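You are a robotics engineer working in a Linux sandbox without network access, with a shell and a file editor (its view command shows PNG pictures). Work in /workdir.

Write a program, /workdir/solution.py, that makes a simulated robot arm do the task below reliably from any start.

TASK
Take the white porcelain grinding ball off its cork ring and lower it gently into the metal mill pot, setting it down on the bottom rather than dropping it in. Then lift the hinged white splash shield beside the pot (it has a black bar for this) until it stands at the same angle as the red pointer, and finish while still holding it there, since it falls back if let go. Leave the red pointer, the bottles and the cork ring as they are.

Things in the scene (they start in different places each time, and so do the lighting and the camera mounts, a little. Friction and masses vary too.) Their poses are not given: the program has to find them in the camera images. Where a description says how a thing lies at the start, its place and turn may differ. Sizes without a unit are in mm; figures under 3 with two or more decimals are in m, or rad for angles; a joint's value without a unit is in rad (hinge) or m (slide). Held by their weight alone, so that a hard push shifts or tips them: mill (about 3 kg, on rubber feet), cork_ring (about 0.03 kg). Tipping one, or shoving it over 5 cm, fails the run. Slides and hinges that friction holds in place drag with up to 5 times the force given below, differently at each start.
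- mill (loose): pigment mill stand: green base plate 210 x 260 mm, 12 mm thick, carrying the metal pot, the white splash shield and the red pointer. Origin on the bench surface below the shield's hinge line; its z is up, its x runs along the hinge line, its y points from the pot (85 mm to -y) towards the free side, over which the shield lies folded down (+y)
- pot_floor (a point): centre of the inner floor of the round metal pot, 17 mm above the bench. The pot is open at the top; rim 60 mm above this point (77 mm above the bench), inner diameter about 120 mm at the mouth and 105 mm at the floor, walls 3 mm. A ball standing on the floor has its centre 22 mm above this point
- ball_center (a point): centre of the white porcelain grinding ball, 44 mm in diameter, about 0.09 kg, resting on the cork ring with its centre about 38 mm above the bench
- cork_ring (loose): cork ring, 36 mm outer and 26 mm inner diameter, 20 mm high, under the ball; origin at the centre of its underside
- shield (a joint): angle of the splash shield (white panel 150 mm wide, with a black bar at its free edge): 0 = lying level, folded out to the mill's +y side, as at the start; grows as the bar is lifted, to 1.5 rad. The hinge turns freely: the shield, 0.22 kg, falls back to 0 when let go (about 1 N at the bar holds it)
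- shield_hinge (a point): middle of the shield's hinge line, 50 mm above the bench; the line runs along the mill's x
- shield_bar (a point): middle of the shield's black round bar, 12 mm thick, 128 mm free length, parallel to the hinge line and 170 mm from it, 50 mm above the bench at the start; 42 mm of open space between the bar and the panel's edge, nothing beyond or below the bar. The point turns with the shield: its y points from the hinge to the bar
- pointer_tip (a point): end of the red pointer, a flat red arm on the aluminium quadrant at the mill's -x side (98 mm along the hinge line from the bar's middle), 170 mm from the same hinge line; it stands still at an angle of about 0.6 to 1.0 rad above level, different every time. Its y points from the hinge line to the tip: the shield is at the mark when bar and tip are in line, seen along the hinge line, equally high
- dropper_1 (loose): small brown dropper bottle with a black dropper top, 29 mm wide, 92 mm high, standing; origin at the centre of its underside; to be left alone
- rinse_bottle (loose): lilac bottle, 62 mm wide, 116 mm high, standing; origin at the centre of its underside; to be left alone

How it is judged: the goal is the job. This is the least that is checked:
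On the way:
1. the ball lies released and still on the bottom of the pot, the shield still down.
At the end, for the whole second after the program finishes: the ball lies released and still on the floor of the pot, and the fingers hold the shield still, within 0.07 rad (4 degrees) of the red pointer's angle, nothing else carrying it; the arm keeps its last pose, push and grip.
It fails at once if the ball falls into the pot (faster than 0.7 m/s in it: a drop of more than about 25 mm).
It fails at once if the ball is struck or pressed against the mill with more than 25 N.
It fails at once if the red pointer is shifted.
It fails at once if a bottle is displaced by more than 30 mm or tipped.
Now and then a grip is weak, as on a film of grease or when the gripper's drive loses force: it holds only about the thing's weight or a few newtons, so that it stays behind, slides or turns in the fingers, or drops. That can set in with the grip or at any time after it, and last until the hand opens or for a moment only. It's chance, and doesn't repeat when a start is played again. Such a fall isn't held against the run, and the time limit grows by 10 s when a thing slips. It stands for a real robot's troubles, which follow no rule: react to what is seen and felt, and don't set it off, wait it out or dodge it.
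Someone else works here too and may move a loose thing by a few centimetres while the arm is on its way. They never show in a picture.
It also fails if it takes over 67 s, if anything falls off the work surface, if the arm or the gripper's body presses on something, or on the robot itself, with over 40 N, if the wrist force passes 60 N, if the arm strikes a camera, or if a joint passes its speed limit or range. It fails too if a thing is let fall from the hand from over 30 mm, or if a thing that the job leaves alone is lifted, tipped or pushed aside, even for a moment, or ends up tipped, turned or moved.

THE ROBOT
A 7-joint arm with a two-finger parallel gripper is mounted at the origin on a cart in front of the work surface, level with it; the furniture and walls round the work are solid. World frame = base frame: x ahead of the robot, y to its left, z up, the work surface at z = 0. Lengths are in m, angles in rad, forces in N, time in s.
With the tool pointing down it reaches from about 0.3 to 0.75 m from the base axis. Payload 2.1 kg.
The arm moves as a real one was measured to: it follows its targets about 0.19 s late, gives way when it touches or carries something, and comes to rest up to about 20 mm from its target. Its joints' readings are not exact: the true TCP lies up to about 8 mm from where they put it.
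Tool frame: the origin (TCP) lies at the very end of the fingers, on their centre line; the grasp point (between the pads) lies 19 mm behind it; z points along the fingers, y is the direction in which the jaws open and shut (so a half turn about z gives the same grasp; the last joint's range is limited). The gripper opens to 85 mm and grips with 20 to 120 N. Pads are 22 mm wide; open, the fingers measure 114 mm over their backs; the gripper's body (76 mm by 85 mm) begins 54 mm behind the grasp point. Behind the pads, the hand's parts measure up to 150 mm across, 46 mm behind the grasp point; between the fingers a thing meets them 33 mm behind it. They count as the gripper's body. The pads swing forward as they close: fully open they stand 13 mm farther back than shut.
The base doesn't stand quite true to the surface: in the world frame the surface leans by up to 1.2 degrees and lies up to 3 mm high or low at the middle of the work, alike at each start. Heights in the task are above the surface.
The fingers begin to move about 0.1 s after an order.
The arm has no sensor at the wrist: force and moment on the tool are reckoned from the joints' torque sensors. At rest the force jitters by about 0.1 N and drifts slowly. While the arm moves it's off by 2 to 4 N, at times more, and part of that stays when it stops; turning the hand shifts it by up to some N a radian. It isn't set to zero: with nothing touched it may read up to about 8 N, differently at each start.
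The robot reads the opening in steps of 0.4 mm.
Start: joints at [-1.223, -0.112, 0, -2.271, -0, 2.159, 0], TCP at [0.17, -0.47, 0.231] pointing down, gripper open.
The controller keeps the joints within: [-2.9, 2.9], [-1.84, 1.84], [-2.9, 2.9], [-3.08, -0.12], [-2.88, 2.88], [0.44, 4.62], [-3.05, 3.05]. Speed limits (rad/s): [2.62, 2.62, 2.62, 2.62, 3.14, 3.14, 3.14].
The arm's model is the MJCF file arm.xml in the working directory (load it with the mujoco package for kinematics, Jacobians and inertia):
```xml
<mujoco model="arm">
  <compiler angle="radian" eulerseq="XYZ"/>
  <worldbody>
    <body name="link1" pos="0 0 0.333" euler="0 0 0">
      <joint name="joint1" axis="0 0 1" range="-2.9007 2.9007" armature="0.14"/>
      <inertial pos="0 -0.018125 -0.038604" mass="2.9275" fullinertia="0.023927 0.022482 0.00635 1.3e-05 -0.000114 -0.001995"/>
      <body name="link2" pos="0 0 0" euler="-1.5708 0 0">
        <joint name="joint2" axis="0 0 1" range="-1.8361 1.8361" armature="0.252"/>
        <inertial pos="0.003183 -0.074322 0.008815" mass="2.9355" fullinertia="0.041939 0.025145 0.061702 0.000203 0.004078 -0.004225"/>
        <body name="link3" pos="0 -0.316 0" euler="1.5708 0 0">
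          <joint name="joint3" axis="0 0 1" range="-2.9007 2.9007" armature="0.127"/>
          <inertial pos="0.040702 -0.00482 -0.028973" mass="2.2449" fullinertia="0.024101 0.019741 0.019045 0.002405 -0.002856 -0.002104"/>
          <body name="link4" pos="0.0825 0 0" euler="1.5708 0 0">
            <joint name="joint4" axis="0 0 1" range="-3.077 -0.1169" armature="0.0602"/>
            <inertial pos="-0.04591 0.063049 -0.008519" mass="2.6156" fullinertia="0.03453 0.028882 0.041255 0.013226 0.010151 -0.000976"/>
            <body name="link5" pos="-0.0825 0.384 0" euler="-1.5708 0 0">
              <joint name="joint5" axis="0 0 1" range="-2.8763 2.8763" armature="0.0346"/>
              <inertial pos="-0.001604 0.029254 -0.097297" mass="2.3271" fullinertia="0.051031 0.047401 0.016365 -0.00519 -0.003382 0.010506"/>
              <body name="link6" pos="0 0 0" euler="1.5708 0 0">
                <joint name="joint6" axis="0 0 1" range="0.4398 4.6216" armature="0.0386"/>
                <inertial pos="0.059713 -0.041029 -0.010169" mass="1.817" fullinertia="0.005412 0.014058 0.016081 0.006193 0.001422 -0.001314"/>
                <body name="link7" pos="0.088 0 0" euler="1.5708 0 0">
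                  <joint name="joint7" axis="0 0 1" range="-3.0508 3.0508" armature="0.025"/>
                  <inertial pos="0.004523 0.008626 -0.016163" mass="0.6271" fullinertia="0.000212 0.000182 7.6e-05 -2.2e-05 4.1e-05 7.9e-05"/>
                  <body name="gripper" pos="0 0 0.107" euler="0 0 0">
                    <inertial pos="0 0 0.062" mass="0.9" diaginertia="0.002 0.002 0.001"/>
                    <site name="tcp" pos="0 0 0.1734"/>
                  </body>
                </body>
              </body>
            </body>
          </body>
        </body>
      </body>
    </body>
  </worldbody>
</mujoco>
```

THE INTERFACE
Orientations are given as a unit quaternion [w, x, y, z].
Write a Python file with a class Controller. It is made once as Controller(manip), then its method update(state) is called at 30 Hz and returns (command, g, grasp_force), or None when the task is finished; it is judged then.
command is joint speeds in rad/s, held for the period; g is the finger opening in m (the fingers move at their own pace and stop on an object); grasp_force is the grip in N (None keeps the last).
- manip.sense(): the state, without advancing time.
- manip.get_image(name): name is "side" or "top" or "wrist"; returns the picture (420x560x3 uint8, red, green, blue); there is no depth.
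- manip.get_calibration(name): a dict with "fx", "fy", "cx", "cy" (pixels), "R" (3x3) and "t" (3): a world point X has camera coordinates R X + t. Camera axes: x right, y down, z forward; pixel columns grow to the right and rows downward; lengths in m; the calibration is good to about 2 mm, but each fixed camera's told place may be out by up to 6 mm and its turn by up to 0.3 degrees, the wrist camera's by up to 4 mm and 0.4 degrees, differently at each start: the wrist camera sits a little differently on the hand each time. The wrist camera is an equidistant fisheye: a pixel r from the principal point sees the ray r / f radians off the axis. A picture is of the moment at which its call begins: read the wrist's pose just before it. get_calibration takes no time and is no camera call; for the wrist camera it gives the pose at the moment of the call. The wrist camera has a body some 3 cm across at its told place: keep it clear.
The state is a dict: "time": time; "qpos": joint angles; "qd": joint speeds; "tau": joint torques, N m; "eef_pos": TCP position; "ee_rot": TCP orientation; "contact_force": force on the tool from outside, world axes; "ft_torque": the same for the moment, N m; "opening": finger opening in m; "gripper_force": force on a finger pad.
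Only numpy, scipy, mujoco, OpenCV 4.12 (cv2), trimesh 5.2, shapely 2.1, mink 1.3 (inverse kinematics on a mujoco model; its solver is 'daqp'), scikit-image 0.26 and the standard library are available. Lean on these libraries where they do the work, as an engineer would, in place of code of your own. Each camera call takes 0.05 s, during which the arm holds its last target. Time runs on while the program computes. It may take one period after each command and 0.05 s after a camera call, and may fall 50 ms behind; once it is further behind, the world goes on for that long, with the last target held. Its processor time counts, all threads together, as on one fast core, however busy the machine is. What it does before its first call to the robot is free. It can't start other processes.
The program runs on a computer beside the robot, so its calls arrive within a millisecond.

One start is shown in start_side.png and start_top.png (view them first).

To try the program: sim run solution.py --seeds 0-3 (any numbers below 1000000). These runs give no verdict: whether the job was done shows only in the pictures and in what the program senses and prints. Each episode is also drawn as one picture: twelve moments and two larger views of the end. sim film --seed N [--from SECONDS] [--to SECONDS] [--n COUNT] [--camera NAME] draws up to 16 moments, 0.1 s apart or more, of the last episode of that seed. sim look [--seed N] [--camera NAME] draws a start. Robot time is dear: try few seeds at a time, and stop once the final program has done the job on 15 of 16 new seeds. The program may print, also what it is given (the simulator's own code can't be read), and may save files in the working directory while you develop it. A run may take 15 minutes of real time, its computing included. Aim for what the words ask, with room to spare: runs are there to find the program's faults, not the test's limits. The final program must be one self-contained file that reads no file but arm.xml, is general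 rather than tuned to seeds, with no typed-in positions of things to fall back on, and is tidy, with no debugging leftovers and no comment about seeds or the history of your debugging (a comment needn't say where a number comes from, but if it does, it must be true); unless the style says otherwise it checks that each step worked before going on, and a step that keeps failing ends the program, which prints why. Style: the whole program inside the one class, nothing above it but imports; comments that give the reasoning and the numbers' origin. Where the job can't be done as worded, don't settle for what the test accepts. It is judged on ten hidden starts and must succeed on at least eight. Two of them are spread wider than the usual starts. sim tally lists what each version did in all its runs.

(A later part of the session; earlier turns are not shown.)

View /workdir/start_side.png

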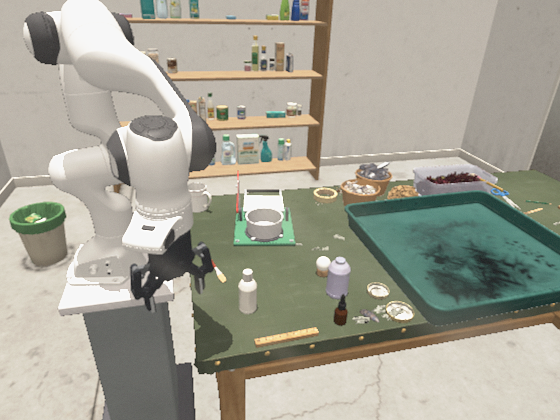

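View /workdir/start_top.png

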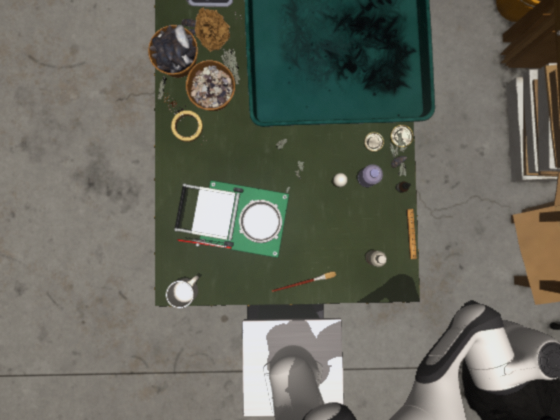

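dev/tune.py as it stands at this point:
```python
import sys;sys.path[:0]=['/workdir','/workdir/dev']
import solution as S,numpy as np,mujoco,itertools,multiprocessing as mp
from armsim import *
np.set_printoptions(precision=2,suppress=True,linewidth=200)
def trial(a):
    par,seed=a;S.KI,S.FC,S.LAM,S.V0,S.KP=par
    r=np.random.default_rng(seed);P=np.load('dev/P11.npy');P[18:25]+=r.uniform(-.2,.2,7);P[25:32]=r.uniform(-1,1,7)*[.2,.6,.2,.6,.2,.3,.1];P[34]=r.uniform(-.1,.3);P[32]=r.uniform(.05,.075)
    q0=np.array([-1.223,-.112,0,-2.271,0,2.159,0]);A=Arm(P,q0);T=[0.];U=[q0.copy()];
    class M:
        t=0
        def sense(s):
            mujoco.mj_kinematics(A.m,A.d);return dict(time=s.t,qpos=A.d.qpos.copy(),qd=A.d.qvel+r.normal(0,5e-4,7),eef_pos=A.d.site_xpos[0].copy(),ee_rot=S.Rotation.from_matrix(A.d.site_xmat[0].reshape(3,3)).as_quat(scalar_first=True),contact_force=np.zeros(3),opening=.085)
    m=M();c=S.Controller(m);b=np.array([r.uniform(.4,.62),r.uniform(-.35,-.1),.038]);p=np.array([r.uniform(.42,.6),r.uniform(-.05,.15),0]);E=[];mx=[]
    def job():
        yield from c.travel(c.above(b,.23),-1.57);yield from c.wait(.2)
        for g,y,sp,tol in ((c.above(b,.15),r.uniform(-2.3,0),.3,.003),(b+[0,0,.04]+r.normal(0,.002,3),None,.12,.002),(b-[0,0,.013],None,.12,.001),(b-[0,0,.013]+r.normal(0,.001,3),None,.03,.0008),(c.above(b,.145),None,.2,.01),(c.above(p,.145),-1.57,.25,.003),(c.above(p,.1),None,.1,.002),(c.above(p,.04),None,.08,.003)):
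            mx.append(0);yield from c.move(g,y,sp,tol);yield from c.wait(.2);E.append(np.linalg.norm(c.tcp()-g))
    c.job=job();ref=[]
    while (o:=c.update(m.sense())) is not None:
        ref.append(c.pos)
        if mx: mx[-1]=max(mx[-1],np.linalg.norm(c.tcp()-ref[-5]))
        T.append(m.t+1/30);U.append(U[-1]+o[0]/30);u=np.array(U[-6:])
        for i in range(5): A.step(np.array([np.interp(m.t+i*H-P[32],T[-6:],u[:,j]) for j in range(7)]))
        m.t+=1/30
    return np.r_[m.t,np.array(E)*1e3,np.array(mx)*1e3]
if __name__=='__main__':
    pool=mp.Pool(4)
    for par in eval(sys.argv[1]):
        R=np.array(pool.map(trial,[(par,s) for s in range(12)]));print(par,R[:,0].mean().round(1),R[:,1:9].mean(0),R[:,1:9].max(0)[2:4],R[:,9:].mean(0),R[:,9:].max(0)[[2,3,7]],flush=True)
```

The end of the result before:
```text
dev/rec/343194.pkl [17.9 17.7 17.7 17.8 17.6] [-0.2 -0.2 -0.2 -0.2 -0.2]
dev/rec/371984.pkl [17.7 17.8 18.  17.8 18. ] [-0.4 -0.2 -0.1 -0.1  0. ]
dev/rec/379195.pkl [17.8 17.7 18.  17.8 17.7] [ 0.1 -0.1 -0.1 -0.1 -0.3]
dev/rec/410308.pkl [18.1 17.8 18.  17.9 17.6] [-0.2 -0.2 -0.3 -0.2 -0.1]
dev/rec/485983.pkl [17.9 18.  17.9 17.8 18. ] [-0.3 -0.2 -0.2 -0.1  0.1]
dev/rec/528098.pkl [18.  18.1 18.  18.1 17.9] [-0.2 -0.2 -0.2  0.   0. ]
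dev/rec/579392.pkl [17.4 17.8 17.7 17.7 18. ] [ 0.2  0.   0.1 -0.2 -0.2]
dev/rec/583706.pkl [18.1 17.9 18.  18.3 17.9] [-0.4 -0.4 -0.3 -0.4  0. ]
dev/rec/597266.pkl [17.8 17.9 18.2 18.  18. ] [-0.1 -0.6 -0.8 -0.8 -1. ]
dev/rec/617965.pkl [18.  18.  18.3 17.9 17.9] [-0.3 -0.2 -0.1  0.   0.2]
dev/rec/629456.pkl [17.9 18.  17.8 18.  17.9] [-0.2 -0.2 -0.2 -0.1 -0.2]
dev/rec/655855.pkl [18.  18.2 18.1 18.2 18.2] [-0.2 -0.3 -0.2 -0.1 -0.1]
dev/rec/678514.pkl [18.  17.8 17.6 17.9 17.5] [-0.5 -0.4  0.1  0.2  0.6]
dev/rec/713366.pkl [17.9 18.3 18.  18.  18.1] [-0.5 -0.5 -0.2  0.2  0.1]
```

```bash
cd /workdir; sim run solution.py --seeds 109-116 | grep -v drawn; python - <<'E'
import cv2,glob,numpy as np,os
for name,S in (('m',range(101,109)),('m2',range(109,117))):
    o=[]
    for s in S:
        im=cv2.imread(max(glob.glob(f'pics/film_*_{s}.png'),key=os.path.getmtime))
        a=cv2.resize(im[40:200,80:240],(280,280),interpolation=cv2.INTER_CUBIC);w=im[675:955,20:400];t=im[760:1040,760:1080]
        x=np.hstack([a,w,t]);x=(255*(x/255)**.7).astype(np.uint8);cv2.putText(x,str(s),(5,25),0,.8,(0,255,255),2);o.append(x)
    cv2.imwrite(f'dev/{name}.png',np.vstack([np.hstack(o[i:i+2]) for i in range(0,8,2)]))
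E
```

View /workdir/dev/m.png

View /workdir/dev/m2.png

```text
seed 109: ran (33.58 s, 0.18 s of it while the program computed)
  peaks (forces smoothed over 0.04 s; joint_speed as a share of its limit): {'wrist_N': 4.97, 'joint_speed': 0.47}
  printed:
     19.4 s  the ball rests in the pot
     21.6 s  the pointer stands at 0.792 rad
     32.2 s  the shield is held at 0.791 rad
seed 110: ran (34.38 s, 0.17 s of it while the program computed)
  peaks (forces smoothed over 0.04 s; joint_speed as a share of its limit): {'wrist_N': 4.62, 'joint_speed': 0.56}
  printed:
     19.9 s  the ball rests in the pot
     22.1 s  the pointer stands at 0.891 rad
     33.0 s  the shield is held at 0.896 rad
seed 111: ran (32.74 s, 0.21 s of it while the program computed)
  peaks (forces smoothed over 0.04 s; joint_speed as a share of its limit): {'wrist_N': 5.43, 'joint_speed': 0.46}
  printed:
     18.2 s  the ball rests in the pot
     20.4 s  the pointer stands at 0.906 rad
     31.4 s  the shield is held at 0.902 rad
seed 112: ran (35.7 s, 0.2 s of it while the program computed)
  peaks (forces smoothed over 0.04 s; joint_speed as a share of its limit): {'wrist_N': 6.86, 'joint_speed': 0.6}
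  printed:
     20.9 s  the ball rests in the pot
     23.1 s  the pointer stands at 1.003 rad
     34.4 s  the shield is held at 1.007 rad
seed 113: ran (32.37 s, 0.28 s of it while the program computed)
  peaks (forces smoothed over 0.04 s; joint_speed as a share of its limit): {'wrist_N': 7.18, 'joint_speed': 0.46}
  printed:
     18.4 s  the ball rests in the pot
     20.6 s  the pointer stands at 0.695 rad
     31.0 s  the shield is held at 0.693 rad
seed 114: ran (33.16 s, 0.09 s of it while the program computed)
  peaks (forces smoothed over 0.04 s; joint_speed as a share of its limit): {'wrist_N': 5.23, 'joint_speed': 0.47}
  printed:
     18.4 s  the ball rests in the pot
     20.6 s  the pointer stands at 0.988 rad
     31.8 s  the shield is held at 0.985 rad
seed 115: ran (33.09 s, 0.16 s of it while the program computed)
  peaks (forces smoothed over 0.04 s; joint_speed as a share of its limit): {'wrist_N': 4.99, 'joint_speed': 0.48}
  printed:
     18.4 s  the ball rests in the pot
     20.6 s  the pointer stands at 0.964 rad
     31.7 s  the shield is held at 0.972 rad
seed 116: ran (34.18 s, 0.12 s of it while the program computed)
  peaks (forces smoothed over 0.04 s; joint_speed as a share of its limit): {'wrist_N': 4.63, 'joint_speed': 0.47}
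  printed:
     19.8 s  the ball rests in the pot
     22.0 s  the pointer stands at 0.855 rad
     32.8 s  the shield is held at 0.855 rad
8 run
```

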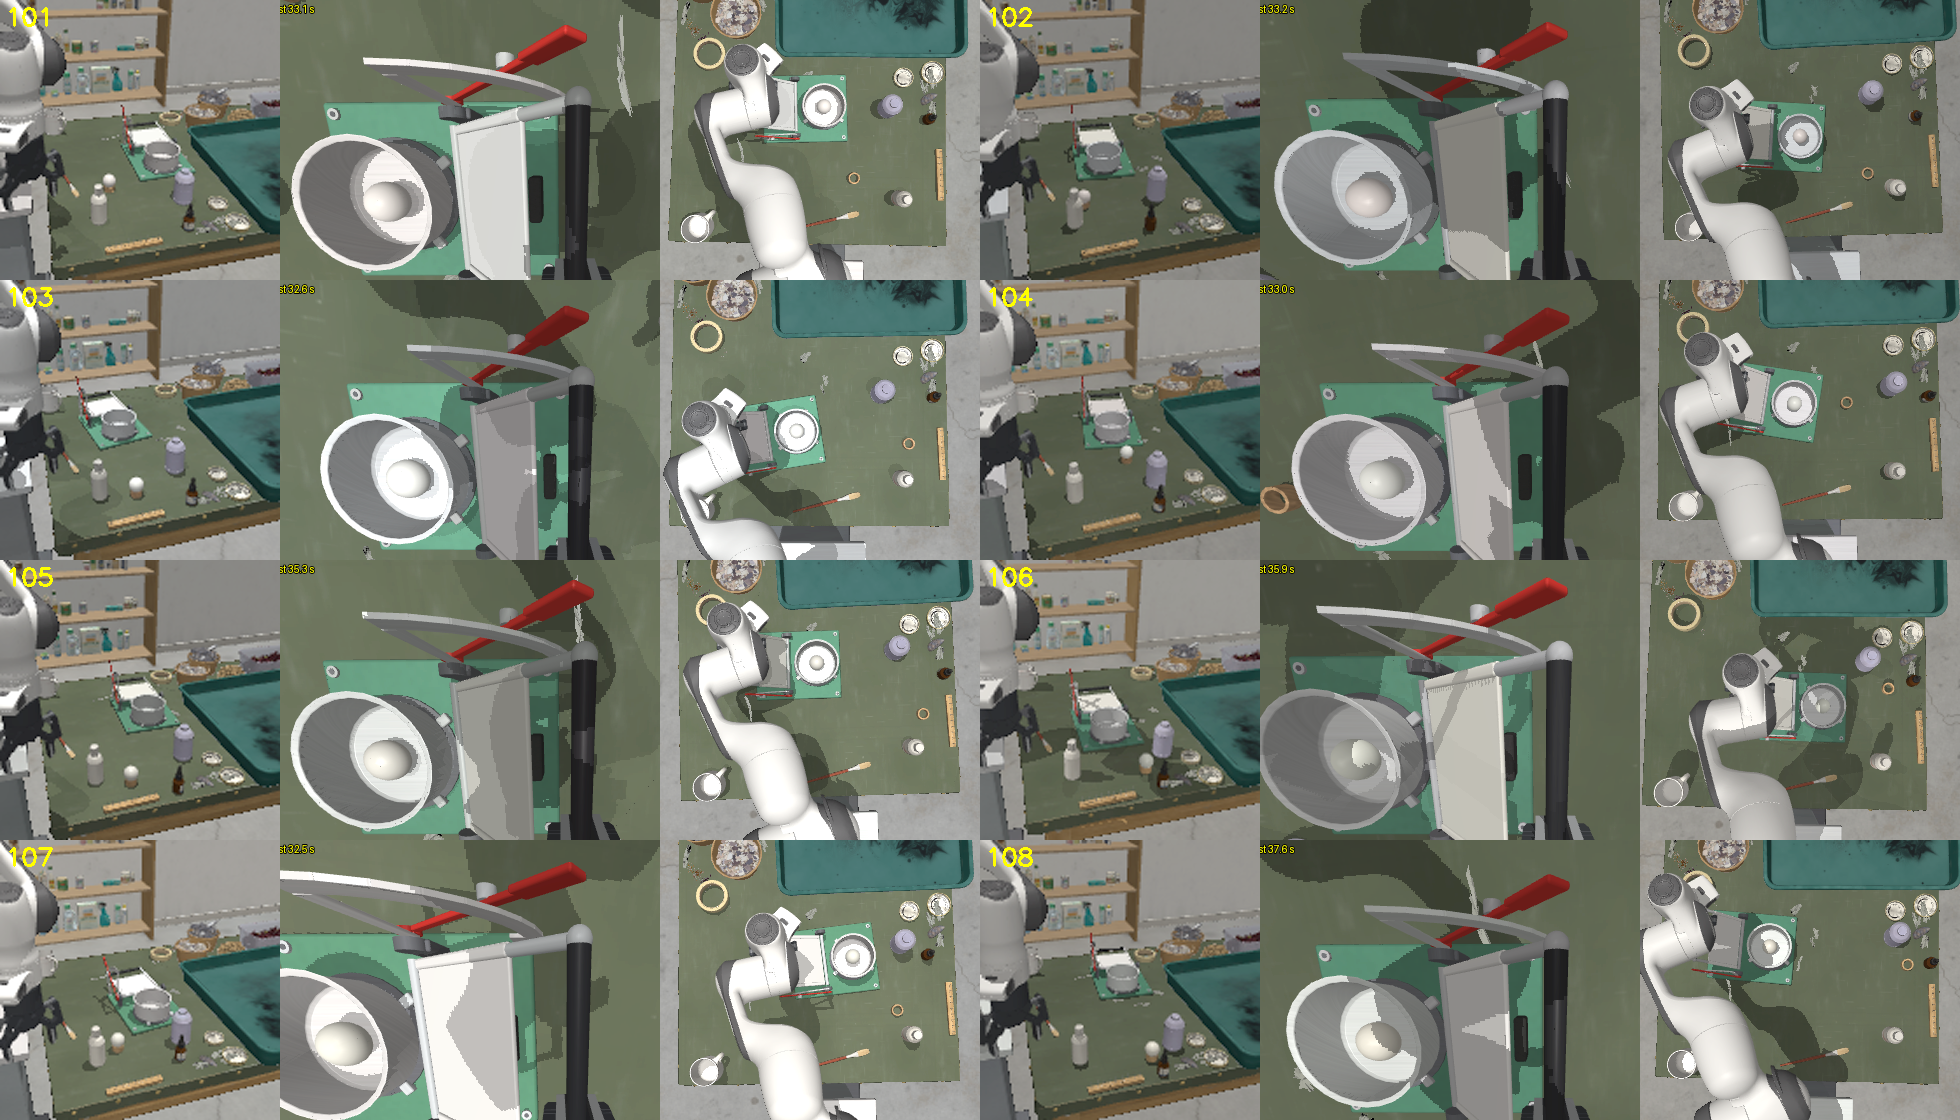

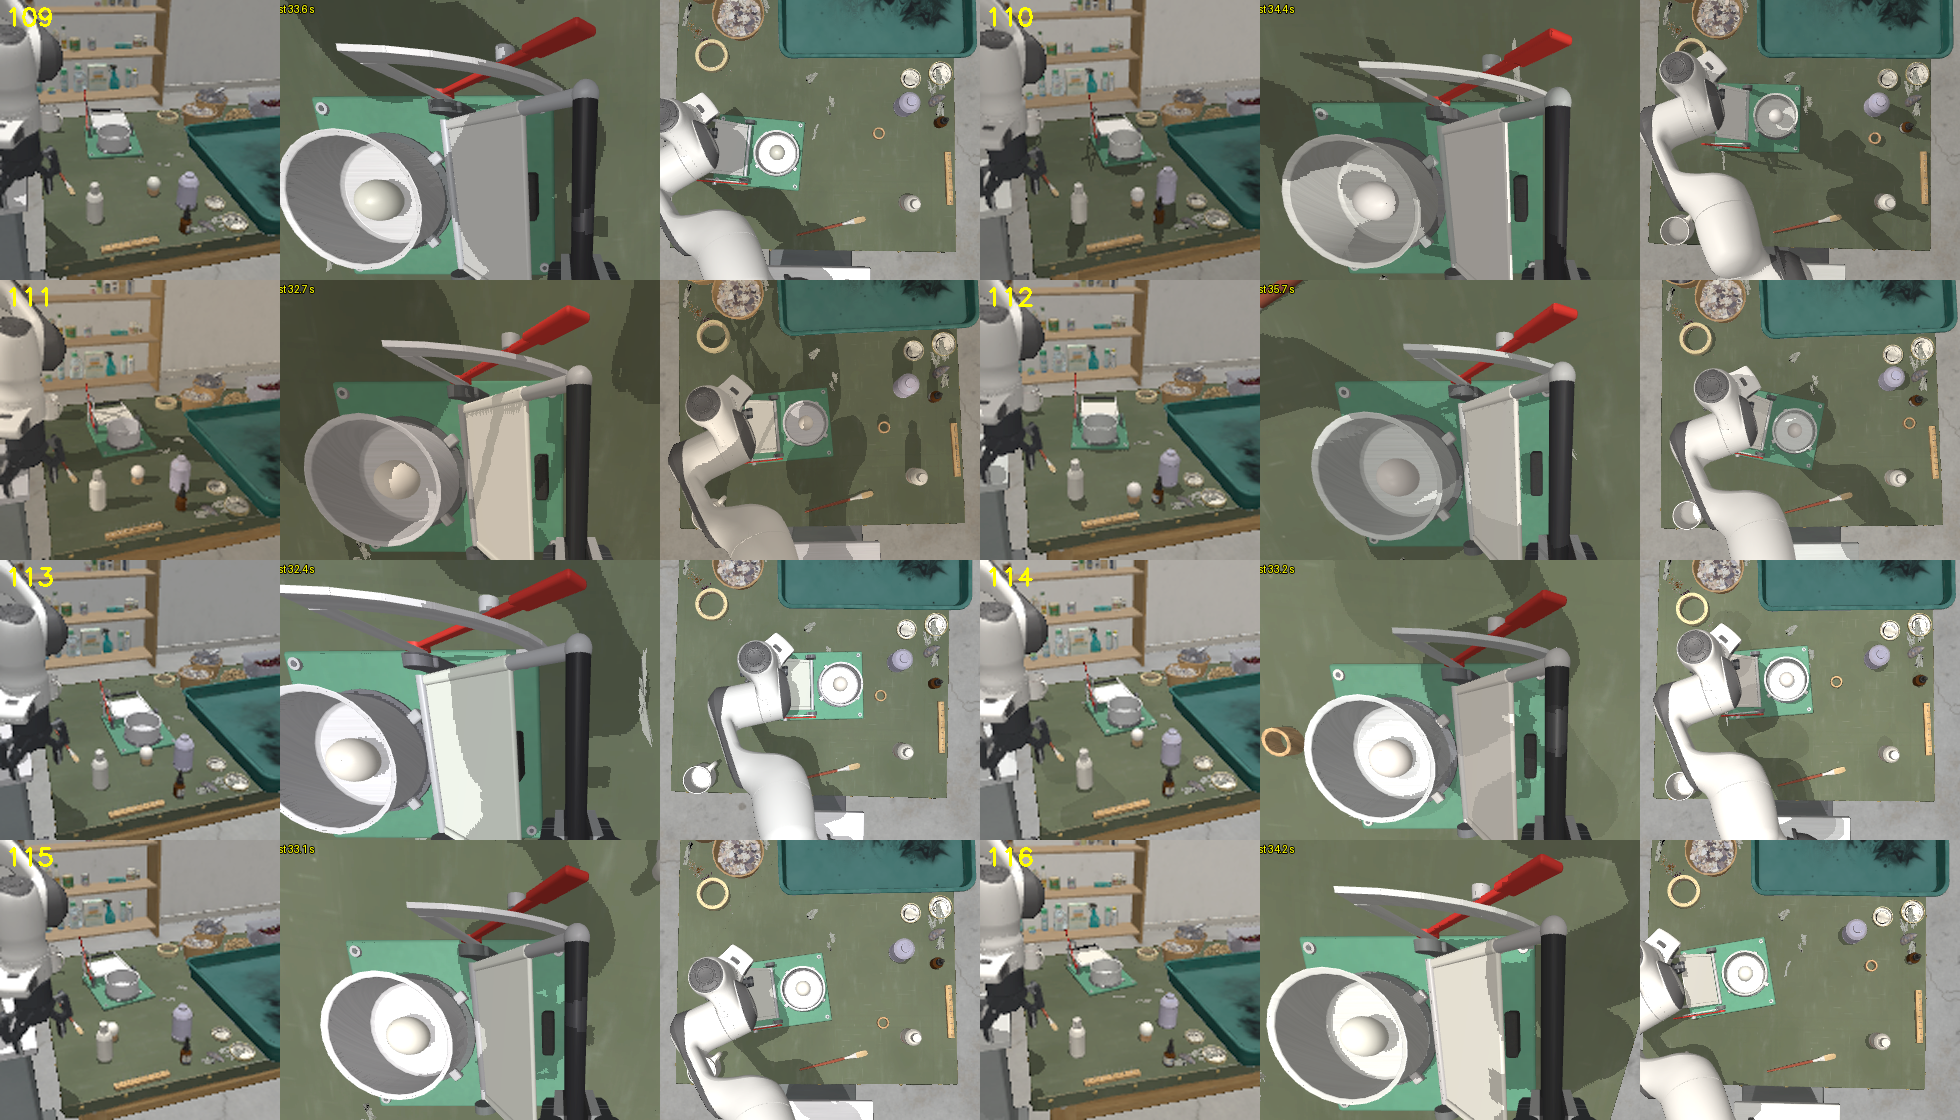

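```bash
cd /workdir; for s in 106 108 110 112; do sim film --seed $s --from 0 --to 32 --n 2 --camera side; done; python - <<'E'
import cv2,glob,numpy as np,os
o=[]
for s in (106,108,110,112):
    im=cv2.imread(max(glob.glob(f'pics/part_*_{s}.png'),key=os.path.getmtime));h,w=im.shape[:2];print(im.shape);k=h*4//3
    a,b=im[:,:k],im[:,k:2*k];o.append(np.hstack([cv2.resize(x[int(.35*h):int(.85*h),int(.35*k):int(.85*k)],(400,300)) for x in (a,b,cv2.absdiff(a,b)*2)]))
cv2.imwrite('dev/m.png',np.vstack(o))
E
sed -n '520,$p' solution.py; sim tally solution.py | tail -25
```

View /workdir/dev/m.png

```text
picture: /workdir/pics/part_1_106.png
picture: /workdir/pics/part_2_108.png
picture: /workdir/pics/part_3_110.png
picture: /workdir/pics/part_4_112.png
(450, 1200, 3)
(450, 1200, 3)
(450, 1200, 3)
(450, 1200, 3)
        if not (yield from self.glide(pos, self.yaw if yaw is None else yaw, speed, tol, 22.0)):
            raise self.Failed("the hand ran into something")

    def descend(self, pos, speed):
        """A move in among things; says whether it got there without touching any."""
        clear = yield from self.glide(pos, self.yaw, speed, 0.0012, 11.0)
        if not clear:
            self.report("the hand touched something on its way down")
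        return clear

    def travel(self, pos, yaw):
        """Cross the bench above everything on it."""
        if self.pos[2] < self.SAFE_Z - 0.02:
            yield from self.move(self.above(self.pos, self.SAFE_Z), speed=0.4, tol=0.02)
        yield from self.move(pos, yaw, speed=0.45, tol=0.008)

    def centre_on(self, pos):
        """Correct the last millimetres; across the jaws counts most."""
        for _ in range(2):
            error = np.abs((pos - self.tcp()) @ self.tool_axes(self.yaw))
            if (error < [0.002, 0.0008, 0.002]).all():
                return
            yield from self.move(pos, speed=0.03, tol=0.0008)

    def wait(self, seconds):
        for _ in range(round(seconds / self.DT)):
            yield
            self.check_hold()

    def check_hold(self):
        if self.held is not None and self.state["opening"] < self.held - 0.005:
            raise self.Slipped

    def grip_is_firm(self):
        return self.state["gripper_force"] > self.GRIP / 2

    def close_on(self, width):
        """Close slowly, so as not to knock the thing; say whether it is between the pads."""
        while self.jaw > width - 0.004:
            self.jaw -= 0.05 * self.DT
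            yield
        self.jaw = 0.0
        yield from self.wait(0.35)
        return abs(self.state["opening"] - width) < 0.004

    def open_to(self, width):
        self.jaw = width
        for _ in range(30):
            yield
            if self.state["opening"] > width - 0.002:
                yield from self.wait(0.1)
                return
        raise self.Failed("the fingers do not open")

    # ------------------------------------------------------------------ pictures

    def look(self, name):
        """A picture with its camera's pose (R: camera axes in the world, p: its place)."""
        self.state = self.manip.sense()
        calibration = self.manip.get_calibration(name)
        return self.make_view(name, self.state, calibration, self.manip.get_image(name))

    def make_view(self, name, state, calibration, image):
        R = np.array(calibration["R"]).T
        view = SimpleNamespace(
            fisheye=name == "wrist", R=R, p=-R @ calibration["t"],
            focal=np.array([calibration["fx"], calibration["fy"]]),
            centre=np.array([calibration["cx"], calibration["cy"]]),
            tool=Rotation.from_quat(state["ee_rot"], scalar_first=True).as_matrix(),
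            tcp=np.array(state["eef_pos"]), rgb=image.astype(np.float32),
            clear=np.ones(image.shape[:2], np.float32))
        # The weakest channel: high on white and metal, low on bench, plate, cork and pointer.
        view.white = np.minimum(np.minimum(view.rgb[..., 0], view.rgb[..., 1]), view.rgb[..., 2])
        # Against steel the ball may be lighter, darker or just a few per cent redder; the power
        # spreads that tint to a contrast like the others.
        tint = np.clip((view.rgb[..., 0] + 10) / (view.rgb[..., 2] + 10), 0.7, 1.5)
        view.white_and_tint = np.dstack([view.white, 100 * tint ** 4])
        if view.fisheye and self.mount is not None:
            view.R, view.p = view.tool @ self.mount.R, view.tcp + view.tool @ self.mount.p
            self.mask_hand(view, state["opening"] / 2)
        return view

    def mask_hand(self, view, half):
        """Mark what the hand hides: boxes (x, y, z ranges) round pads, links and body."""
        back = self.pad_setback(2 * half)
        boxes = [((-0.024, 0.024), (-0.03, 0.03), (-0.11, -0.087))]
        for side in (1, -1):
            boxes += [((-0.011, 0.011), (side * (half - 0.0005), side * (half + 0.012)), (-0.04 - back, -back)),
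                      ((-0.013, 0.013), (side * (half + 0.003), side * (half + 0.034)), (-0.07 - back, -0.038 - back)),
                      ((-0.018, 0.018), (side * 0.025, side * 0.07), (-0.11, -0.075))]
        for box in boxes:
            corners = np.stack(np.meshgrid(*box), -1).reshape(-1, 3)
            pixels = self.project(view, corners @ view.tool.T + view.tcp)
            cv2.fillConvexPoly(view.clear, cv2.convexHull(pixels.astype(np.int32)), 0.0)

    @staticmethod
    def pad_setback(opening):
        """How far the fingertips stand behind the TCP: 13 mm fully open, along an arc."""
        return 0.013 * (opening / 0.085) ** 2.6

    @staticmethod
    def project(view, points):
        x = (points - view.p) @ view.R
        if view.fisheye:
            r = np.hypot(x[..., 0], x[..., 1]) + 1e-12
            scale = np.arctan2(r, x[..., 2]) / r
        else:
            scale = 1 / x[..., 2]
        return x[..., :2] * scale[..., None] * view.focal + view.centre

    @staticmethod
    def sample(image, pixels):
        """Bilinear values at a 2-D array of pixels; zero outside the picture."""
        return cv2.remap(image, pixels.astype(np.float32), None, cv2.INTER_LINEAR)

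    @staticmethod
    def unit(vectors):
        return vectors / np.linalg.norm(vectors, axis=-1, keepdims=True)

    def fit_edges(self, view, model, sigma, reaches, any_contrast=False):
        """Fit a model's outline to the picture's edges.

        model(x) gives points on edges, the edges' directions, and directions to their darker
        sides. Each round looks `reach` pixels across every edge for the step in brightness and
        solves for x robustly, with a prior of width `sigma`. With `any_contrast`, a step either
        way in brightness or tint counts. Returns x and the share of the visible points that
        lie on an edge.
        """
        image = view.white_and_tint if any_contrast else view.white
        x = np.zeros(len(sigma))
        for reach in reaches:
            points, along, dark = model(x)
            pixels = self.project(view, points)
            normal = self.unit(self.project(view, points + 1e-3 * along) - pixels)[:, ::-1] * [1, -1]
            normal *= np.sign(((self.project(view, points + 1e-3 * dark) - pixels) * normal).sum(1))[:, None]
            steps = np.arange(-reach - 1.5, reach + 1.6, 0.5)
            probes = pixels[:, None] + steps[:, None] * normal[:, None]
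            profile, steps = np.atleast_3d(self.sample(image, probes)), steps[1:-1]
            clear = self.sample(view.clear, probes) > 0.99
            drop = profile[:, :-2] - profile[:, 2:]
            drop = np.abs(drop) if any_contrast else np.maximum(drop, 0)
            contrast = (drop / (profile[:, :-2] + profile[:, 2:] + 20)).max(2) * clear[:, :-2] * clear[:, 2:]
            best = (np.minimum(contrast, 0.3) * np.exp(-0.5 * (steps / reach) ** 2)).argmax(1)
            mass = drop.max(2) ** 2 * (np.abs(steps - steps[best, None]) <= 1.5)
            offset = mass @ steps / (mass.sum(1) + 1e-9)
            visible = clear[:, len(steps) // 2 - 2:len(steps) // 2 + 5].all(1)
            found = visible & (contrast[np.arange(len(best)), best] > 0.03)

            slopes = np.array([((self.project(view, model(x + 1e-4 * e)[0]) - pixels) * normal).sum(1)
                               for e in np.eye(len(x))]).T / 1e-4
            change = np.zeros(len(x))
            for scale in np.maximum(reach / np.array([1, 2, 3, 3]), 0.7):
                weight = found / (1 + ((offset - slopes @ change) / scale) ** 2) ** 2
                change = np.linalg.solve(slopes.T @ (weight[:, None] * slopes) + np.diag(sigma ** -2.0),
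                                         slopes.T @ (weight * offset) - x / sigma ** 2)
            x = x + change
        on_edge = found & (np.abs(offset - slopes @ change) < 1.2)
        return x, on_edge.sum() / max(visible.sum(), len(points) / 4)

    @staticmethod
    def line(a, b, dark, count):
        """Edge points from a to b (in mm), in the form that fit_edges takes."""
        points = np.linspace(a, b, count) / 1000
        along = np.subtract(b, a) / np.linalg.norm(np.subtract(b, a))
        return np.array([points, np.tile(along, (count, 1)), np.tile(dark, (count, 1))])

    def rod(self, a, b, radius, eye, bright, count):
        """Both edges of a round rod (in mm), as seen from `eye`."""
        points, along, _ = self.line(a, b, (0, 0, 0), count)
        out = self.unit(np.cross(along, points - eye))
        return np.concatenate([[points + side * radius / 1000 * out, along, side * bright * out]
                               for side in (1, -1)], axis=1)

    def calibrate_wrist(self, view):
        """Correct the wrist camera's told place from the open pads, dark against the floor."""
        edges = np.concatenate([edge for s in (1, -1) for edge in (
            self.line((-10.2, s * 44, -13.4), (-10.2, s * 48, -13.4), (1, 0, 0), 6),
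            self.line((-7, s * 43, -13), (6, s * 43, -13), (0, s, 0), 12),
            self.line((11, s * 43, -19), (11, s * 43, -36), (0, s, 0), 12))], axis=1)
        view.R, view.p = view.tool.T @ view.R, view.tool.T @ (view.p - view.tcp)
        shift, support = self.fit_edges(view, lambda x: (edges[0] - x, edges[1], edges[2]),
                                        np.full(3, 0.003), (20, 12, 6, 3, 2, 2))
        if support < 0.5 or np.abs(shift).max() > 0.009:
            self.report("the pads are not clear in the wrist picture; using the camera's told place")
            shift = np.zeros(3)
        self.mount = SimpleNamespace(R=view.R, p=view.p + shift)

    # ------------------------------------------------------------------ seeing the mill

    def to_world(self, point):
        return self.mill.R @ point + self.mill.p

    def to_mill(self, point):
        return (point - self.mill.p) @ self.mill.R

    def mill_yaw(self):
        return np.arctan2(self.mill.R[1, 0], self.mill.R[0, 0])

    def mill_edges(self, eye, angle):
        """Rim, hinge shaft and shield, in the mill's frame.

        Sizes that the task does not give were measured in wrist pictures.
        """
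        around = np.linspace(0, 2 * np.pi, 48, endpoint=False)
        out = np.c_[np.cos(around), np.sin(around), 0 * around]
        along = np.cross(self.UP, out)
        fixed = [[self.RIM + 0.0648 * out, along, out],
                 np.array([self.RIM + 0.0587 * out, along, -out])[:, ::3],
                 self.rod((-58, 0, 50), (58, 0, 50), 4.7, eye, 1, 12)]
        lift = Rotation.from_euler("x", angle).as_matrix()
        eye = (eye - self.HINGE) @ lift
        lip = 2 if eye[1] < 0.122 else -2  # which corner of the panel's free edge is its outline
        shield = [self.rod((-58, 170, 0), (58, 170, 0), 6, eye, -1, 16),
                  self.line((-62, 122, lip), (62, 122, lip), (0, 1, lip / 2), 20),
                  self.line((-62, 9, 1), (62, 9, 1), (0, -1, 0), 12)]
        for s in (1, -1):
            shield += [self.rod((s * 70, 128, 0), (s * 70, 160, 0), 3.8, eye, 1, 8),
                       self.line((s * 75, 16, 1), (s * 75, 116, 1), (s, 0, 0), 12)]
        shield = np.concatenate(shield, axis=1) @ lift.T
        shield[0] += self.HINGE
        return np.concatenate(fixed + [shield], axis=1)

    def find_mill(self, top):
        """Search all of the bench that the arm can reach."""
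        middle = SimpleNamespace(R=np.eye(3), p=np.array([0.5, 0.0, 0.0]))
        mill = self.search_mill(top, middle, 0.28, 0.42, 0.9, 0.004)
        return self.search_mill(top, mill, 0.012, 0.012, 0.08, 0.002)

    def search_mill(self, view, guess, span_x, span_y, turn, cell):
        """Slide and turn the mill's outline over the picture, with the shield down.

        The picture is flattened onto the level of the rim, the shield and the plate; each part
        scores by the contrast across its edges there. Returns the best pose.
        """
        edges = self.mill_edges((view.p - guess.p) @ guess.R, 0.0)
        plate = np.concatenate([self.line((-95, -162, 12), (95, -162, 12), (0, -1, 0), 20),
                                self.line((-105, -150, 12), (-105, 85, 12), (-1, 0, 0), 20),
                                self.line((105, -150, 12), (105, 85, 12), (1, 0, 0), 20)], axis=1)
        red, green = view.rgb[..., 0], view.rgb[..., 1]
        greenness = np.clip((green - red) / (green + red + 20), 0, 0.25) * 3
        brightness = np.log(view.white + 15)
        on_rim = edges[0, :, 2] > 0.07
        layers = ((0.077, brightness, edges[:, on_rim]), (0.051, brightness, edges[:, ~on_rim]),
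                  (0.012, greenness, plate))

        nx, ny, pad = round(span_x / cell), round(span_y / cell), round(0.21 / cell)
        grid = np.mgrid[-nx - pad:nx + pad + 1, -ny - pad:ny + pad + 1].transpose(1, 2, 0) * cell
        flat = grid @ guess.R[:, :2].T + guess.p
        turns = np.linspace(-turn, turn, 2 * round(turn * 0.05 / cell) + 1)
        scores = np.zeros((len(turns), 2 * nx + 1, 2 * ny + 1), np.float32)
        for z, image, (points, _, dark) in layers:
            pixels = self.project(view, flat + z * guess.R[:, 2])
            level = self.sample(image, pixels)
            clear = cv2.erode(self.sample(view.clear, pixels), np.ones((3, 3))) > 0.99
            slope = -np.array([cv2.Sobel(level, -1, 0, 1), cv2.Sobel(level, -1, 1, 0)]) / 4
            slope *= clear / (np.hypot(*slope) + 0.3)  # saturated, so that shade matters little
            for score, angle in zip(scores, turns):
                spin = Rotation.from_euler("z", angle).as_matrix()[:2].T
                cells = np.round(points @ spin / cell).astype(int) + pad
                for (i, j), (dx, dy) in zip(cells, (dark @ spin).astype(np.float32)):
                    window = slope[:, i:i + 2 * nx + 1, j:j + 2 * ny + 1]
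                    score += dx * window[0] + dy * window[1]
        k, i, j = np.unravel_index(scores.argmax(), scores.shape)
        return SimpleNamespace(R=guess.R @ Rotation.from_euler("z", turns[k]).as_matrix(),
                               p=guess.p + guess.R[:, :2] @ [(i - nx) * cell, (j - ny) * cell])

    def fit_mill(self, view, guess, angle=0.0, sigma=(0.01, 0.01, 0.004, 0.004, 0.004, 0.03, 1e-5)):
        """Refine the mill's place, tilt and yaw and the shield's angle, within `sigma` of each."""
        def pose(x):
            return SimpleNamespace(R=guess.R @ Rotation.from_rotvec(x[3:6]).as_matrix(), p=guess.p + x[:3])

        def model(x):
            mill = pose(x)
            edges = self.mill_edges(eye, angle + x[6]) if abs(x[6]) > 1e-5 else resting
            return edges[0] @ mill.R.T + mill.p, edges[1] @ mill.R.T, edges[2] @ mill.R.T

        eye = (view.p - guess.p) @ guess.R
        resting = self.mill_edges(eye, angle)
        x, support = self.fit_edges(view, model, np.array(sigma), (7, 5, 3, 2, 2))
        return pose(x), angle + x[6], support

    def shield_angle(self, view):
        """The angle of the shield, while its bar is between the pads."""
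        # Between upright pads the bar may slide up or down but not sideways, so the hand's
        # distance from the hinge gives the angle to a millimetre or two; the picture refines it.
        reach = self.to_mill(view.tcp + self.BAR_DEPTH * self.UP)[1]
        guess = np.arccos(np.clip(reach / self.BAR_REACH, -1, 1))
        sigma = (0.002, 0.002, 0.002, 0.003, 0.003, 0.005, 0.05)
        _, angle, support = self.fit_mill(view, self.mill, guess, sigma)
        return angle if support > 0.4 else guess

    def pointer_angle(self, view):
        """The direction in which red runs out from the hinge, in the pointer's plane."""
        radii, angles = np.arange(0.07, 0.166, 0.002)[:, None], np.arange(0.3, 1.4, 0.002)
        points = np.stack(np.broadcast_arrays(self.POINTER_X, radii * np.cos(angles), radii * np.sin(angles)), -1)
        rgb = self.sample(view.rgb, self.project(view, (points + self.HINGE) @ self.mill.R.T + self.mill.p))
        other = rgb[..., 1:].max(-1)
        red = (rgb[..., 0] > 1.8 * other) & (rgb[..., 0] > other + 25)
        peak = angles[ndimage.gaussian_filter1d(red.mean(0), 8).argmax()]
        red &= np.abs(angles - peak) * radii < 0.012
        rows = red.sum(1) > 2
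        return np.median(red[rows] @ angles / red[rows].sum(1)) if rows.mean() > 0.6 else None

    # ------------------------------------------------------------------ seeing the ball

    def ball_outline(self, view, centres, scale, count):
        """Points round each ball's silhouette, and the directions outwards there."""
        ray = centres - view.p
        distance = np.linalg.norm(ray, axis=-1, keepdims=True)
        u = self.unit(np.cross(ray, view.R[:, 0]))
        v = self.unit(np.cross(ray, u))
        around = np.linspace(0, 2 * np.pi, count, endpoint=False)[:, None]
        out = np.cos(around) * u[..., None, :] + np.sin(around) * v[..., None, :]
        radius = scale * self.BALL_R / np.sqrt(1 - (self.BALL_R / distance) ** 2)
        return centres[..., None, :] + radius[..., None] * out, out

    def outline_contrast(self, view, image, centres, margin):
        """The log ratio of the image just inside and just outside each ball's outline."""
        inner, outer = (self.sample(image, self.project(view, self.ball_outline(view, centres, scale, 24)[0]))
                        for scale in (1 - margin, 1 + margin))
        return np.log((inner + 15) / (outer + 15))

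    def disc_scores(self, view, centres, margin):
        """How much each place looks like a colourless ball, brighter than its surroundings."""
        rgb = self.sample(view.rgb, self.project(view, self.ball_outline(view, centres, 1 - margin, 12)[0]))
        colour = (np.ptp(rgb, axis=-1) / (rgb.max(-1) + 15)).mean(1)
        contrast = self.outline_contrast(view, view.white, centres, margin)
        return np.tanh(2 * contrast).mean(1) - 2 * np.maximum(colour - 0.1, 0)

    def ball_guesses(self, top, side):
        """Likely places of the ball, best first.

        From above a bottle or a dish can look like it; the side view tells them apart.
        """
        x, y = np.mgrid[0.2:0.8:0.003, -0.5:0.5:0.003]
        places = np.stack([x, y, np.full_like(x, self.BALL_ON_RING)], -1)
        white = self.sample(top.white, self.project(top, places))
        reach = np.hypot(x, y)
        on_bench = self.sample(self.bench.on_bench, self.project(self.bench, places * [1, 1, 0])) > 0
        bright = white > 1.5 * np.median(white[on_bench])
        places = places[bright & on_bench & (reach > 0.27) & (reach < 0.77)][:30000]  # OpenCV's limit
        scores = self.disc_scores(top, places, 0.25)
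        jitter = np.mgrid[-0.015:0.016:0.003, 0:1, -0.024:0.013:0.003].reshape(3, -1).T
        ranked = []
        while len(ranked) < 6 and scores.max() > 0.3:
            place = places[scores.argmax()]
            ranked.append((scores.max() + self.disc_scores(side, place + jitter, 0.25).max(), place))
            scores[np.linalg.norm(places - place, axis=1) < 0.04] = -1
        return [place for _, place in sorted(ranked, key=lambda item: -item[0])]

    def find_ball(self, view, guess, span, on_steel=False):
        """The ball's centre within `span` of the guess, or None; its size gives its distance."""
        steps = np.linspace(-span, span, 2 * min(round(span / 0.0015), 26) + 1)
        places = guess + np.stack(np.meshgrid(steps, steps, 0.0), -1).reshape(-1, 3)
        if on_steel:
            contrast = self.outline_contrast(view, view.white_and_tint, places, 0.07)
            scores = np.tanh(8 * np.abs(contrast).max(2)).mean(1)
        else:
            scores = self.disc_scores(view, places, 0.12)
        for _ in range(3):
            place = places[scores.argmax()]
            ball = self.fit_ball(view, place, on_steel)
            # Whatever is round and white but higher than a ball on its ring is a bottle's top.
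            if ball is not None and 0.005 < ball[2] < self.BALL_ON_RING + 0.022:
                return ball
            scores[np.linalg.norm(places - place, axis=1) < 0.015] = -1
        return None

    def fit_ball(self, view, guess, any_contrast=False):
        def model(x):
            points, out = self.ball_outline(view, guess + x, 1.0, 72)
            return points, np.cross(self.unit(guess - view.p), out), out

        x, support = self.fit_edges(view, model, np.full(3, 0.02), (5, 4, 3, 2, 2), any_contrast)
        return guess + x if support > 0.65 else None

    def ball_in_hand(self):
        """The held ball's centre as seen from the TCP, in world axes, or None."""
        view = self.look("wrist")
        for depth in (self.BALL_DEPTH, self.BALL_DEPTH - 0.006, self.BALL_DEPTH + 0.006):
            ball = self.fit_ball(view, view.tcp - depth * view.tool[:, 2], any_contrast=True)
            if ball is not None:
                return ball - view.tcp
        return None

    # ------------------------------------------------------------------ room round the ball

    def green(self, view):
        """Where the picture shows the bench or the mill's plate, lit or in shade.

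        The light's colour varies, so green is judged against the bench in the same picture,
        which fills most of the arm's reach. Grey lies about (0.1, 0.25) below it in hue.
        """
        log = np.log(cv2.GaussianBlur(view.rgb, (0, 0), 1.0) + 3)
        hue = np.dstack([log[..., 1] - log[..., 0], log[..., 1] - log[..., 2]])
        x, y = np.mgrid[0.3:0.7:0.01, -0.35:0.35:0.01]
        pixels = self.project(view, np.dstack([x, y, 0 * x]))
        bench = np.median(self.sample(hue, pixels)[self.sample(view.clear, pixels) > 0.99], axis=0)
        return ((hue > bench - [0.07, 0.11]).all(2) & (view.clear > 0)).astype(np.uint8)

    def find_bench(self, top):
        """The top picture's view, with the bench marked: the hull of its largest green patch."""
        contours, _ = cv2.findContours(self.green(top), cv2.RETR_EXTERNAL, cv2.CHAIN_APPROX_SIMPLE)
        hull = cv2.convexHull(max(contours, key=cv2.contourArea))
        top.on_bench = cv2.erode(cv2.fillConvexPoly(np.zeros_like(top.white), hull, 1.0), np.ones((5, 5)))
        return top

    def obstacles(self, ball, views):
        """The tops of the things round the ball, as points measured from its centre.

        A thing stands on the bench and reaches up until some camera sees green through it.
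        """
        x, y, z = np.mgrid[-0.12:0.121:0.004, -0.12:0.121:0.004, 0.012:0.13:0.008]
        grid = np.stack([x, y, z], -1) + self.above(ball, 0.0)
        solid = np.hypot(x, y) > 0.030  # not the ball itself
        solid &= self.sample(self.bench.on_bench, self.project(self.bench, grid[:, :, 0]))[..., None] > 0.5
        # Pictures from above cannot tell how high the wide pot is, but that is known.
        from_rim = grid - self.to_world(self.RIM)
        solid &= (np.hypot(from_rim[..., 0], from_rim[..., 1]) > 0.075) | (from_rim[..., 2] < 0.004)
        for view in views:
            # The side camera's pose is only good to 3 pixels or so.
            free = cv2.erode(self.green(view), np.ones((3, 3) if view.fisheye else (7, 7)))
            solid &= self.sample(free, self.project(view, grid.reshape(len(x), -1, 3))).reshape(x.shape) == 0
        layers = ndimage.grey_opening(np.cumprod(solid, axis=2).sum(2), size=3)
        i, j = np.nonzero(layers)
        return grid[i, j, layers[i, j] - 1] - ball

    def room(self, tops, yaw):
        """The gap between the hand at the ball and the nearest obstacle; 25 mm is plenty."""
        # Half sizes of pads, knuckles and body, and the height above the ball where each begins.
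        half = self.BALL_JAW / 2
        parts = ((0.011, half + 0.015, -0.012), (0.020, half + 0.033, 0.022), (0.038, half + 0.033, 0.060))
        x, y = np.abs(tops @ self.tool_axes(yaw)[:, :2]).T
        return np.min([np.max([x - dx, y - dy, z - tops[:, 2]], axis=0) for dx, dy, z in parts], initial=0.025)

    def choose_yaw(self, ball, tops):
        """The yaw that leaves the hand most room; of equally good ones, the nearest."""
        yaws = np.radians(np.arange(-150, 31, 7.5))
        yaws = yaws[np.abs(np.arctan2(ball[1], ball[0]) - yaws) < 2.7]  # the last joint's range
        return max(yaws, key=lambda yaw: self.room(tops, yaw) - 0.002 * abs(yaw - self.yaw))
versions 1-1: 1 runs
version 2, dev/probe2.py: 1 runs, on seeds 11; peak wrist force 5 N, highest fall 0 mm, largest shift of a thing to be left alone 0 mm
version 3, dev/probe3.py: 20 runs, on seeds 1-20; peak wrist force 0 N, highest fall 0 mm, largest shift of a thing to be left alone 0 mm
version 4, dev/dbg.py: 1 runs, on seeds 3; peak wrist force 9 N, highest fall 3 mm, largest shift of a thing to be left alone 7 mm
version 5, dev/dbg.py: 1 runs, on seeds 3; peak wrist force 0 N, highest fall 0 mm, largest shift of a thing to be left alone 0 mm
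version 6, dev/dbg.py: 1 runs, on seeds 3; peak wrist force 8 N, highest fall 0 mm, largest shift of a thing to be left alone 0 mm
version 7, dev/dbg.py: 3 runs, on seeds 10,12,20; peak wrist force 4 N, highest fall 0 mm, largest shift of a thing to be left alone 0 mm
version 8, dev/dbg2.py: 6 runs, on seeds 1,6,10,12,15,18; peak wrist force 9 N, highest fall 0 mm, largest shift of a thing to be left alone 0 mm
version 9, dev/dbg.py: 4 runs, on seeds 1,10,12,15; peak wrist force 8 N, highest fall 0 mm, largest shift of a thing to be left alone 1 mm
version 10, dev/dbg3.py: 4 runs, on seeds 2,4,7-8; peak wrist force 4 N, highest fall 98 mm, largest shift of a thing to be left alone 1 mm
version 11, dev/dbg3.py: 4 runs, on seeds 6,11,16,19; peak wrist force 10 N, highest fall 737 mm, largest shift of a thing to be left alone 3 mm
version 12, dev/dbg4.py: 1 runs, on seeds 19; peak wrist force 5 N, highest fall 0 mm, largest shift of a thing to be left alone 0 mm
version 13, solution.py as it stands: 16 runs, on seeds 101-116; peak wrist force 7 N, highest fall 0 mm, largest shift of a thing to be left alone 1 mm
```

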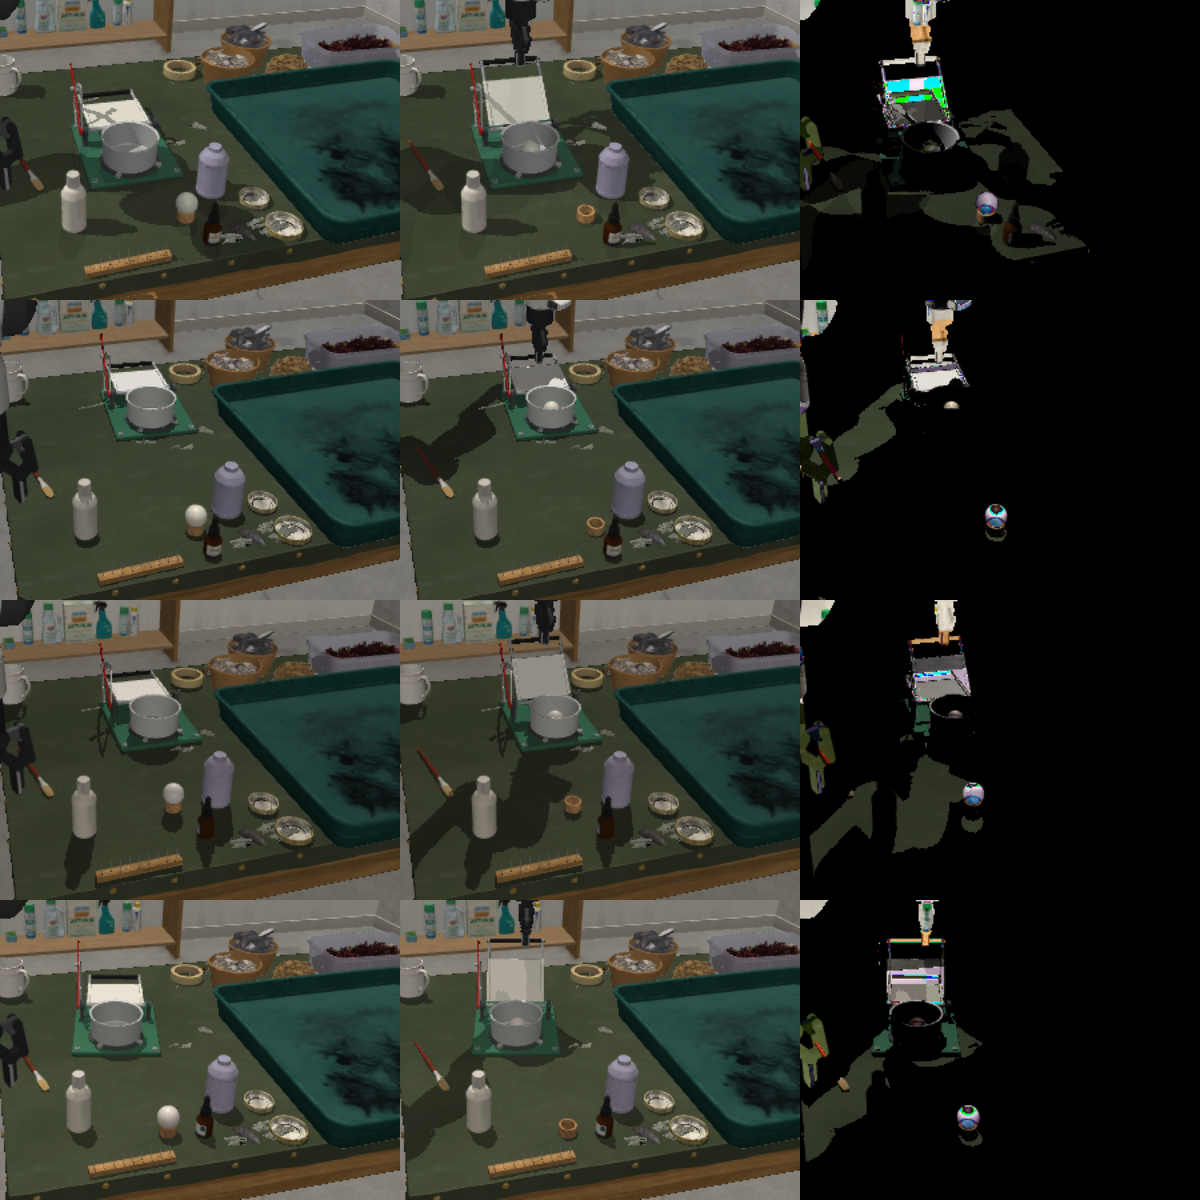

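```bash
cd /workdir; sim tally dev/dbg2.py | head -30; grep -h -B1 "wrist_N" /tmp/bash_jobs.*/*/stdout 2>/dev/null | grep -A1 -E "ran \((8\.6|8\.35|6\.26|5\.82|6\.34|7\.42) s"; python - <<'E'
import pickle,numpy as np
np.set_printoptions(precision=2,suppress=True)
log=pickle.load(open('dev/rec/754960.pkl','rb'))[0];F=np.array([l[0]['contact_force'] for l in log]);d=np.linalg.norm(F-np.median(F,0),axis=1);i=d.argmax();print(d.max(),log[i][0]['time'],log[i][0]['eef_pos'],log[i][0]['qd'],'min z',min(l[0]['eef_pos'][2] for l in log))
E
ls pics | grep -E "film_(29|3[0-7])_"
```

```text
versions 1-1: 1 runs
version 2, dev/probe2.py: 1 runs, on seeds 11; peak wrist force 5 N, highest fall 0 mm, largest shift of a thing to be left alone 0 mm
version 3, dev/probe3.py: 20 runs, on seeds 1-20; peak wrist force 0 N, highest fall 0 mm, largest shift of a thing to be left alone 0 mm
version 4, dev/dbg.py: 1 runs, on seeds 3; peak wrist force 9 N, highest fall 3 mm, largest shift of a thing to be left alone 7 mm
version 5, dev/dbg.py: 1 runs, on seeds 3; peak wrist force 0 N, highest fall 0 mm, largest shift of a thing to be left alone 0 mm
version 6, dev/dbg.py: 1 runs, on seeds 3; peak wrist force 8 N, highest fall 0 mm, largest shift of a thing to be left alone 0 mm
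version 7, dev/dbg.py: 3 runs, on seeds 10,12,20; peak wrist force 4 N, highest fall 0 mm, largest shift of a thing to be left alone 0 mm
version 8, dev/dbg2.py as it stands: 6 runs, on seeds 1,6,10,12,15,18; peak wrist force 9 N, highest fall 0 mm, largest shift of a thing to be left alone 0 mm
version 9, dev/dbg.py: 4 runs, on seeds 1,10,12,15; peak wrist force 8 N, highest fall 0 mm, largest shift of a thing to be left alone 1 mm
version 10, dev/dbg3.py: 4 runs, on seeds 2,4,7-8; peak wrist force 4 N, highest fall 98 mm, largest shift of a thing to be left alone 1 mm
version 11, dev/dbg3.py: 4 runs, on seeds 6,11,16,19; peak wrist force 10 N, highest fall 737 mm, largest shift of a thing to be left alone 3 mm
version 12, dev/dbg4.py: 1 runs, on seeds 19; peak wrist force 5 N, highest fall 0 mm, largest shift of a thing to be left alone 0 mm
version 13, solution.py: 16 runs, on seeds 101-116; peak wrist force 7 N, highest fall 0 mm, largest shift of a thing to be left alone 1 mm
4.157724815764758 5.6833 [ 0.39 -0.14  0.16] [0.   0.62 0.   0.27 0.   0.33 0.  ] min z 0.14751447713198013
film_34_1.png
film_34_10.png
film_34_12.png
film_34_15.png
film_34_18.png
film_34_6.png
```

```bash
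cd /workdir; python - <<'E'
s=open('dev/tune.py').read()
a=s.index("    def job():");b=s.index("    c.job=job()")
s=s[:a]+'''    def job():
        u=np.array([.85,.527,0]);g=u*par[0]
        yield from c.travel(c.above(g-[0,.15,0],.24),-1.57)
        for p,y,sp in ((c.above(g,.23),0.,.45),(c.above(g,.15),0.,.2),(c.above(g,.03),0.,.1)):
            mx.append(0);yield from c.move(p,y,sp);E.append(np.linalg.norm(c.tcp()-p))
    V=[]
'''+s[b:s.index("    return np.r_")].replace("ref.append(c.pos)","ref.append(c.pos);V.append(np.abs(A.d.qvel)/([2.62]*4+[3.14]*3))")+'''    print(par[0],'speed share',np.max(V).round(2),'end',np.array(E)*1e3,'track',np.array(mx)*1e3)
for r in (.72,.75,.78,.81): trial(((r,0,0,0,0),1))
'''
open('dev/far.py','w').write(s)
E
python dev/far.py
```

```text
0.72 speed share 0.48 end [0.24 0.76 0.58] track [0.75 2.15 0.91]
0.75 speed share 0.49 end [0.31 0.71 0.64] track [0.75 2.05 0.81]
0.78 speed share 0.49 end [0.51 0.6  1.05] track [1.45 1.83 1.05]
0.81 speed share 0.49 end [0.19 1.29 0.85] track [1.03 2.26 1.29]
```

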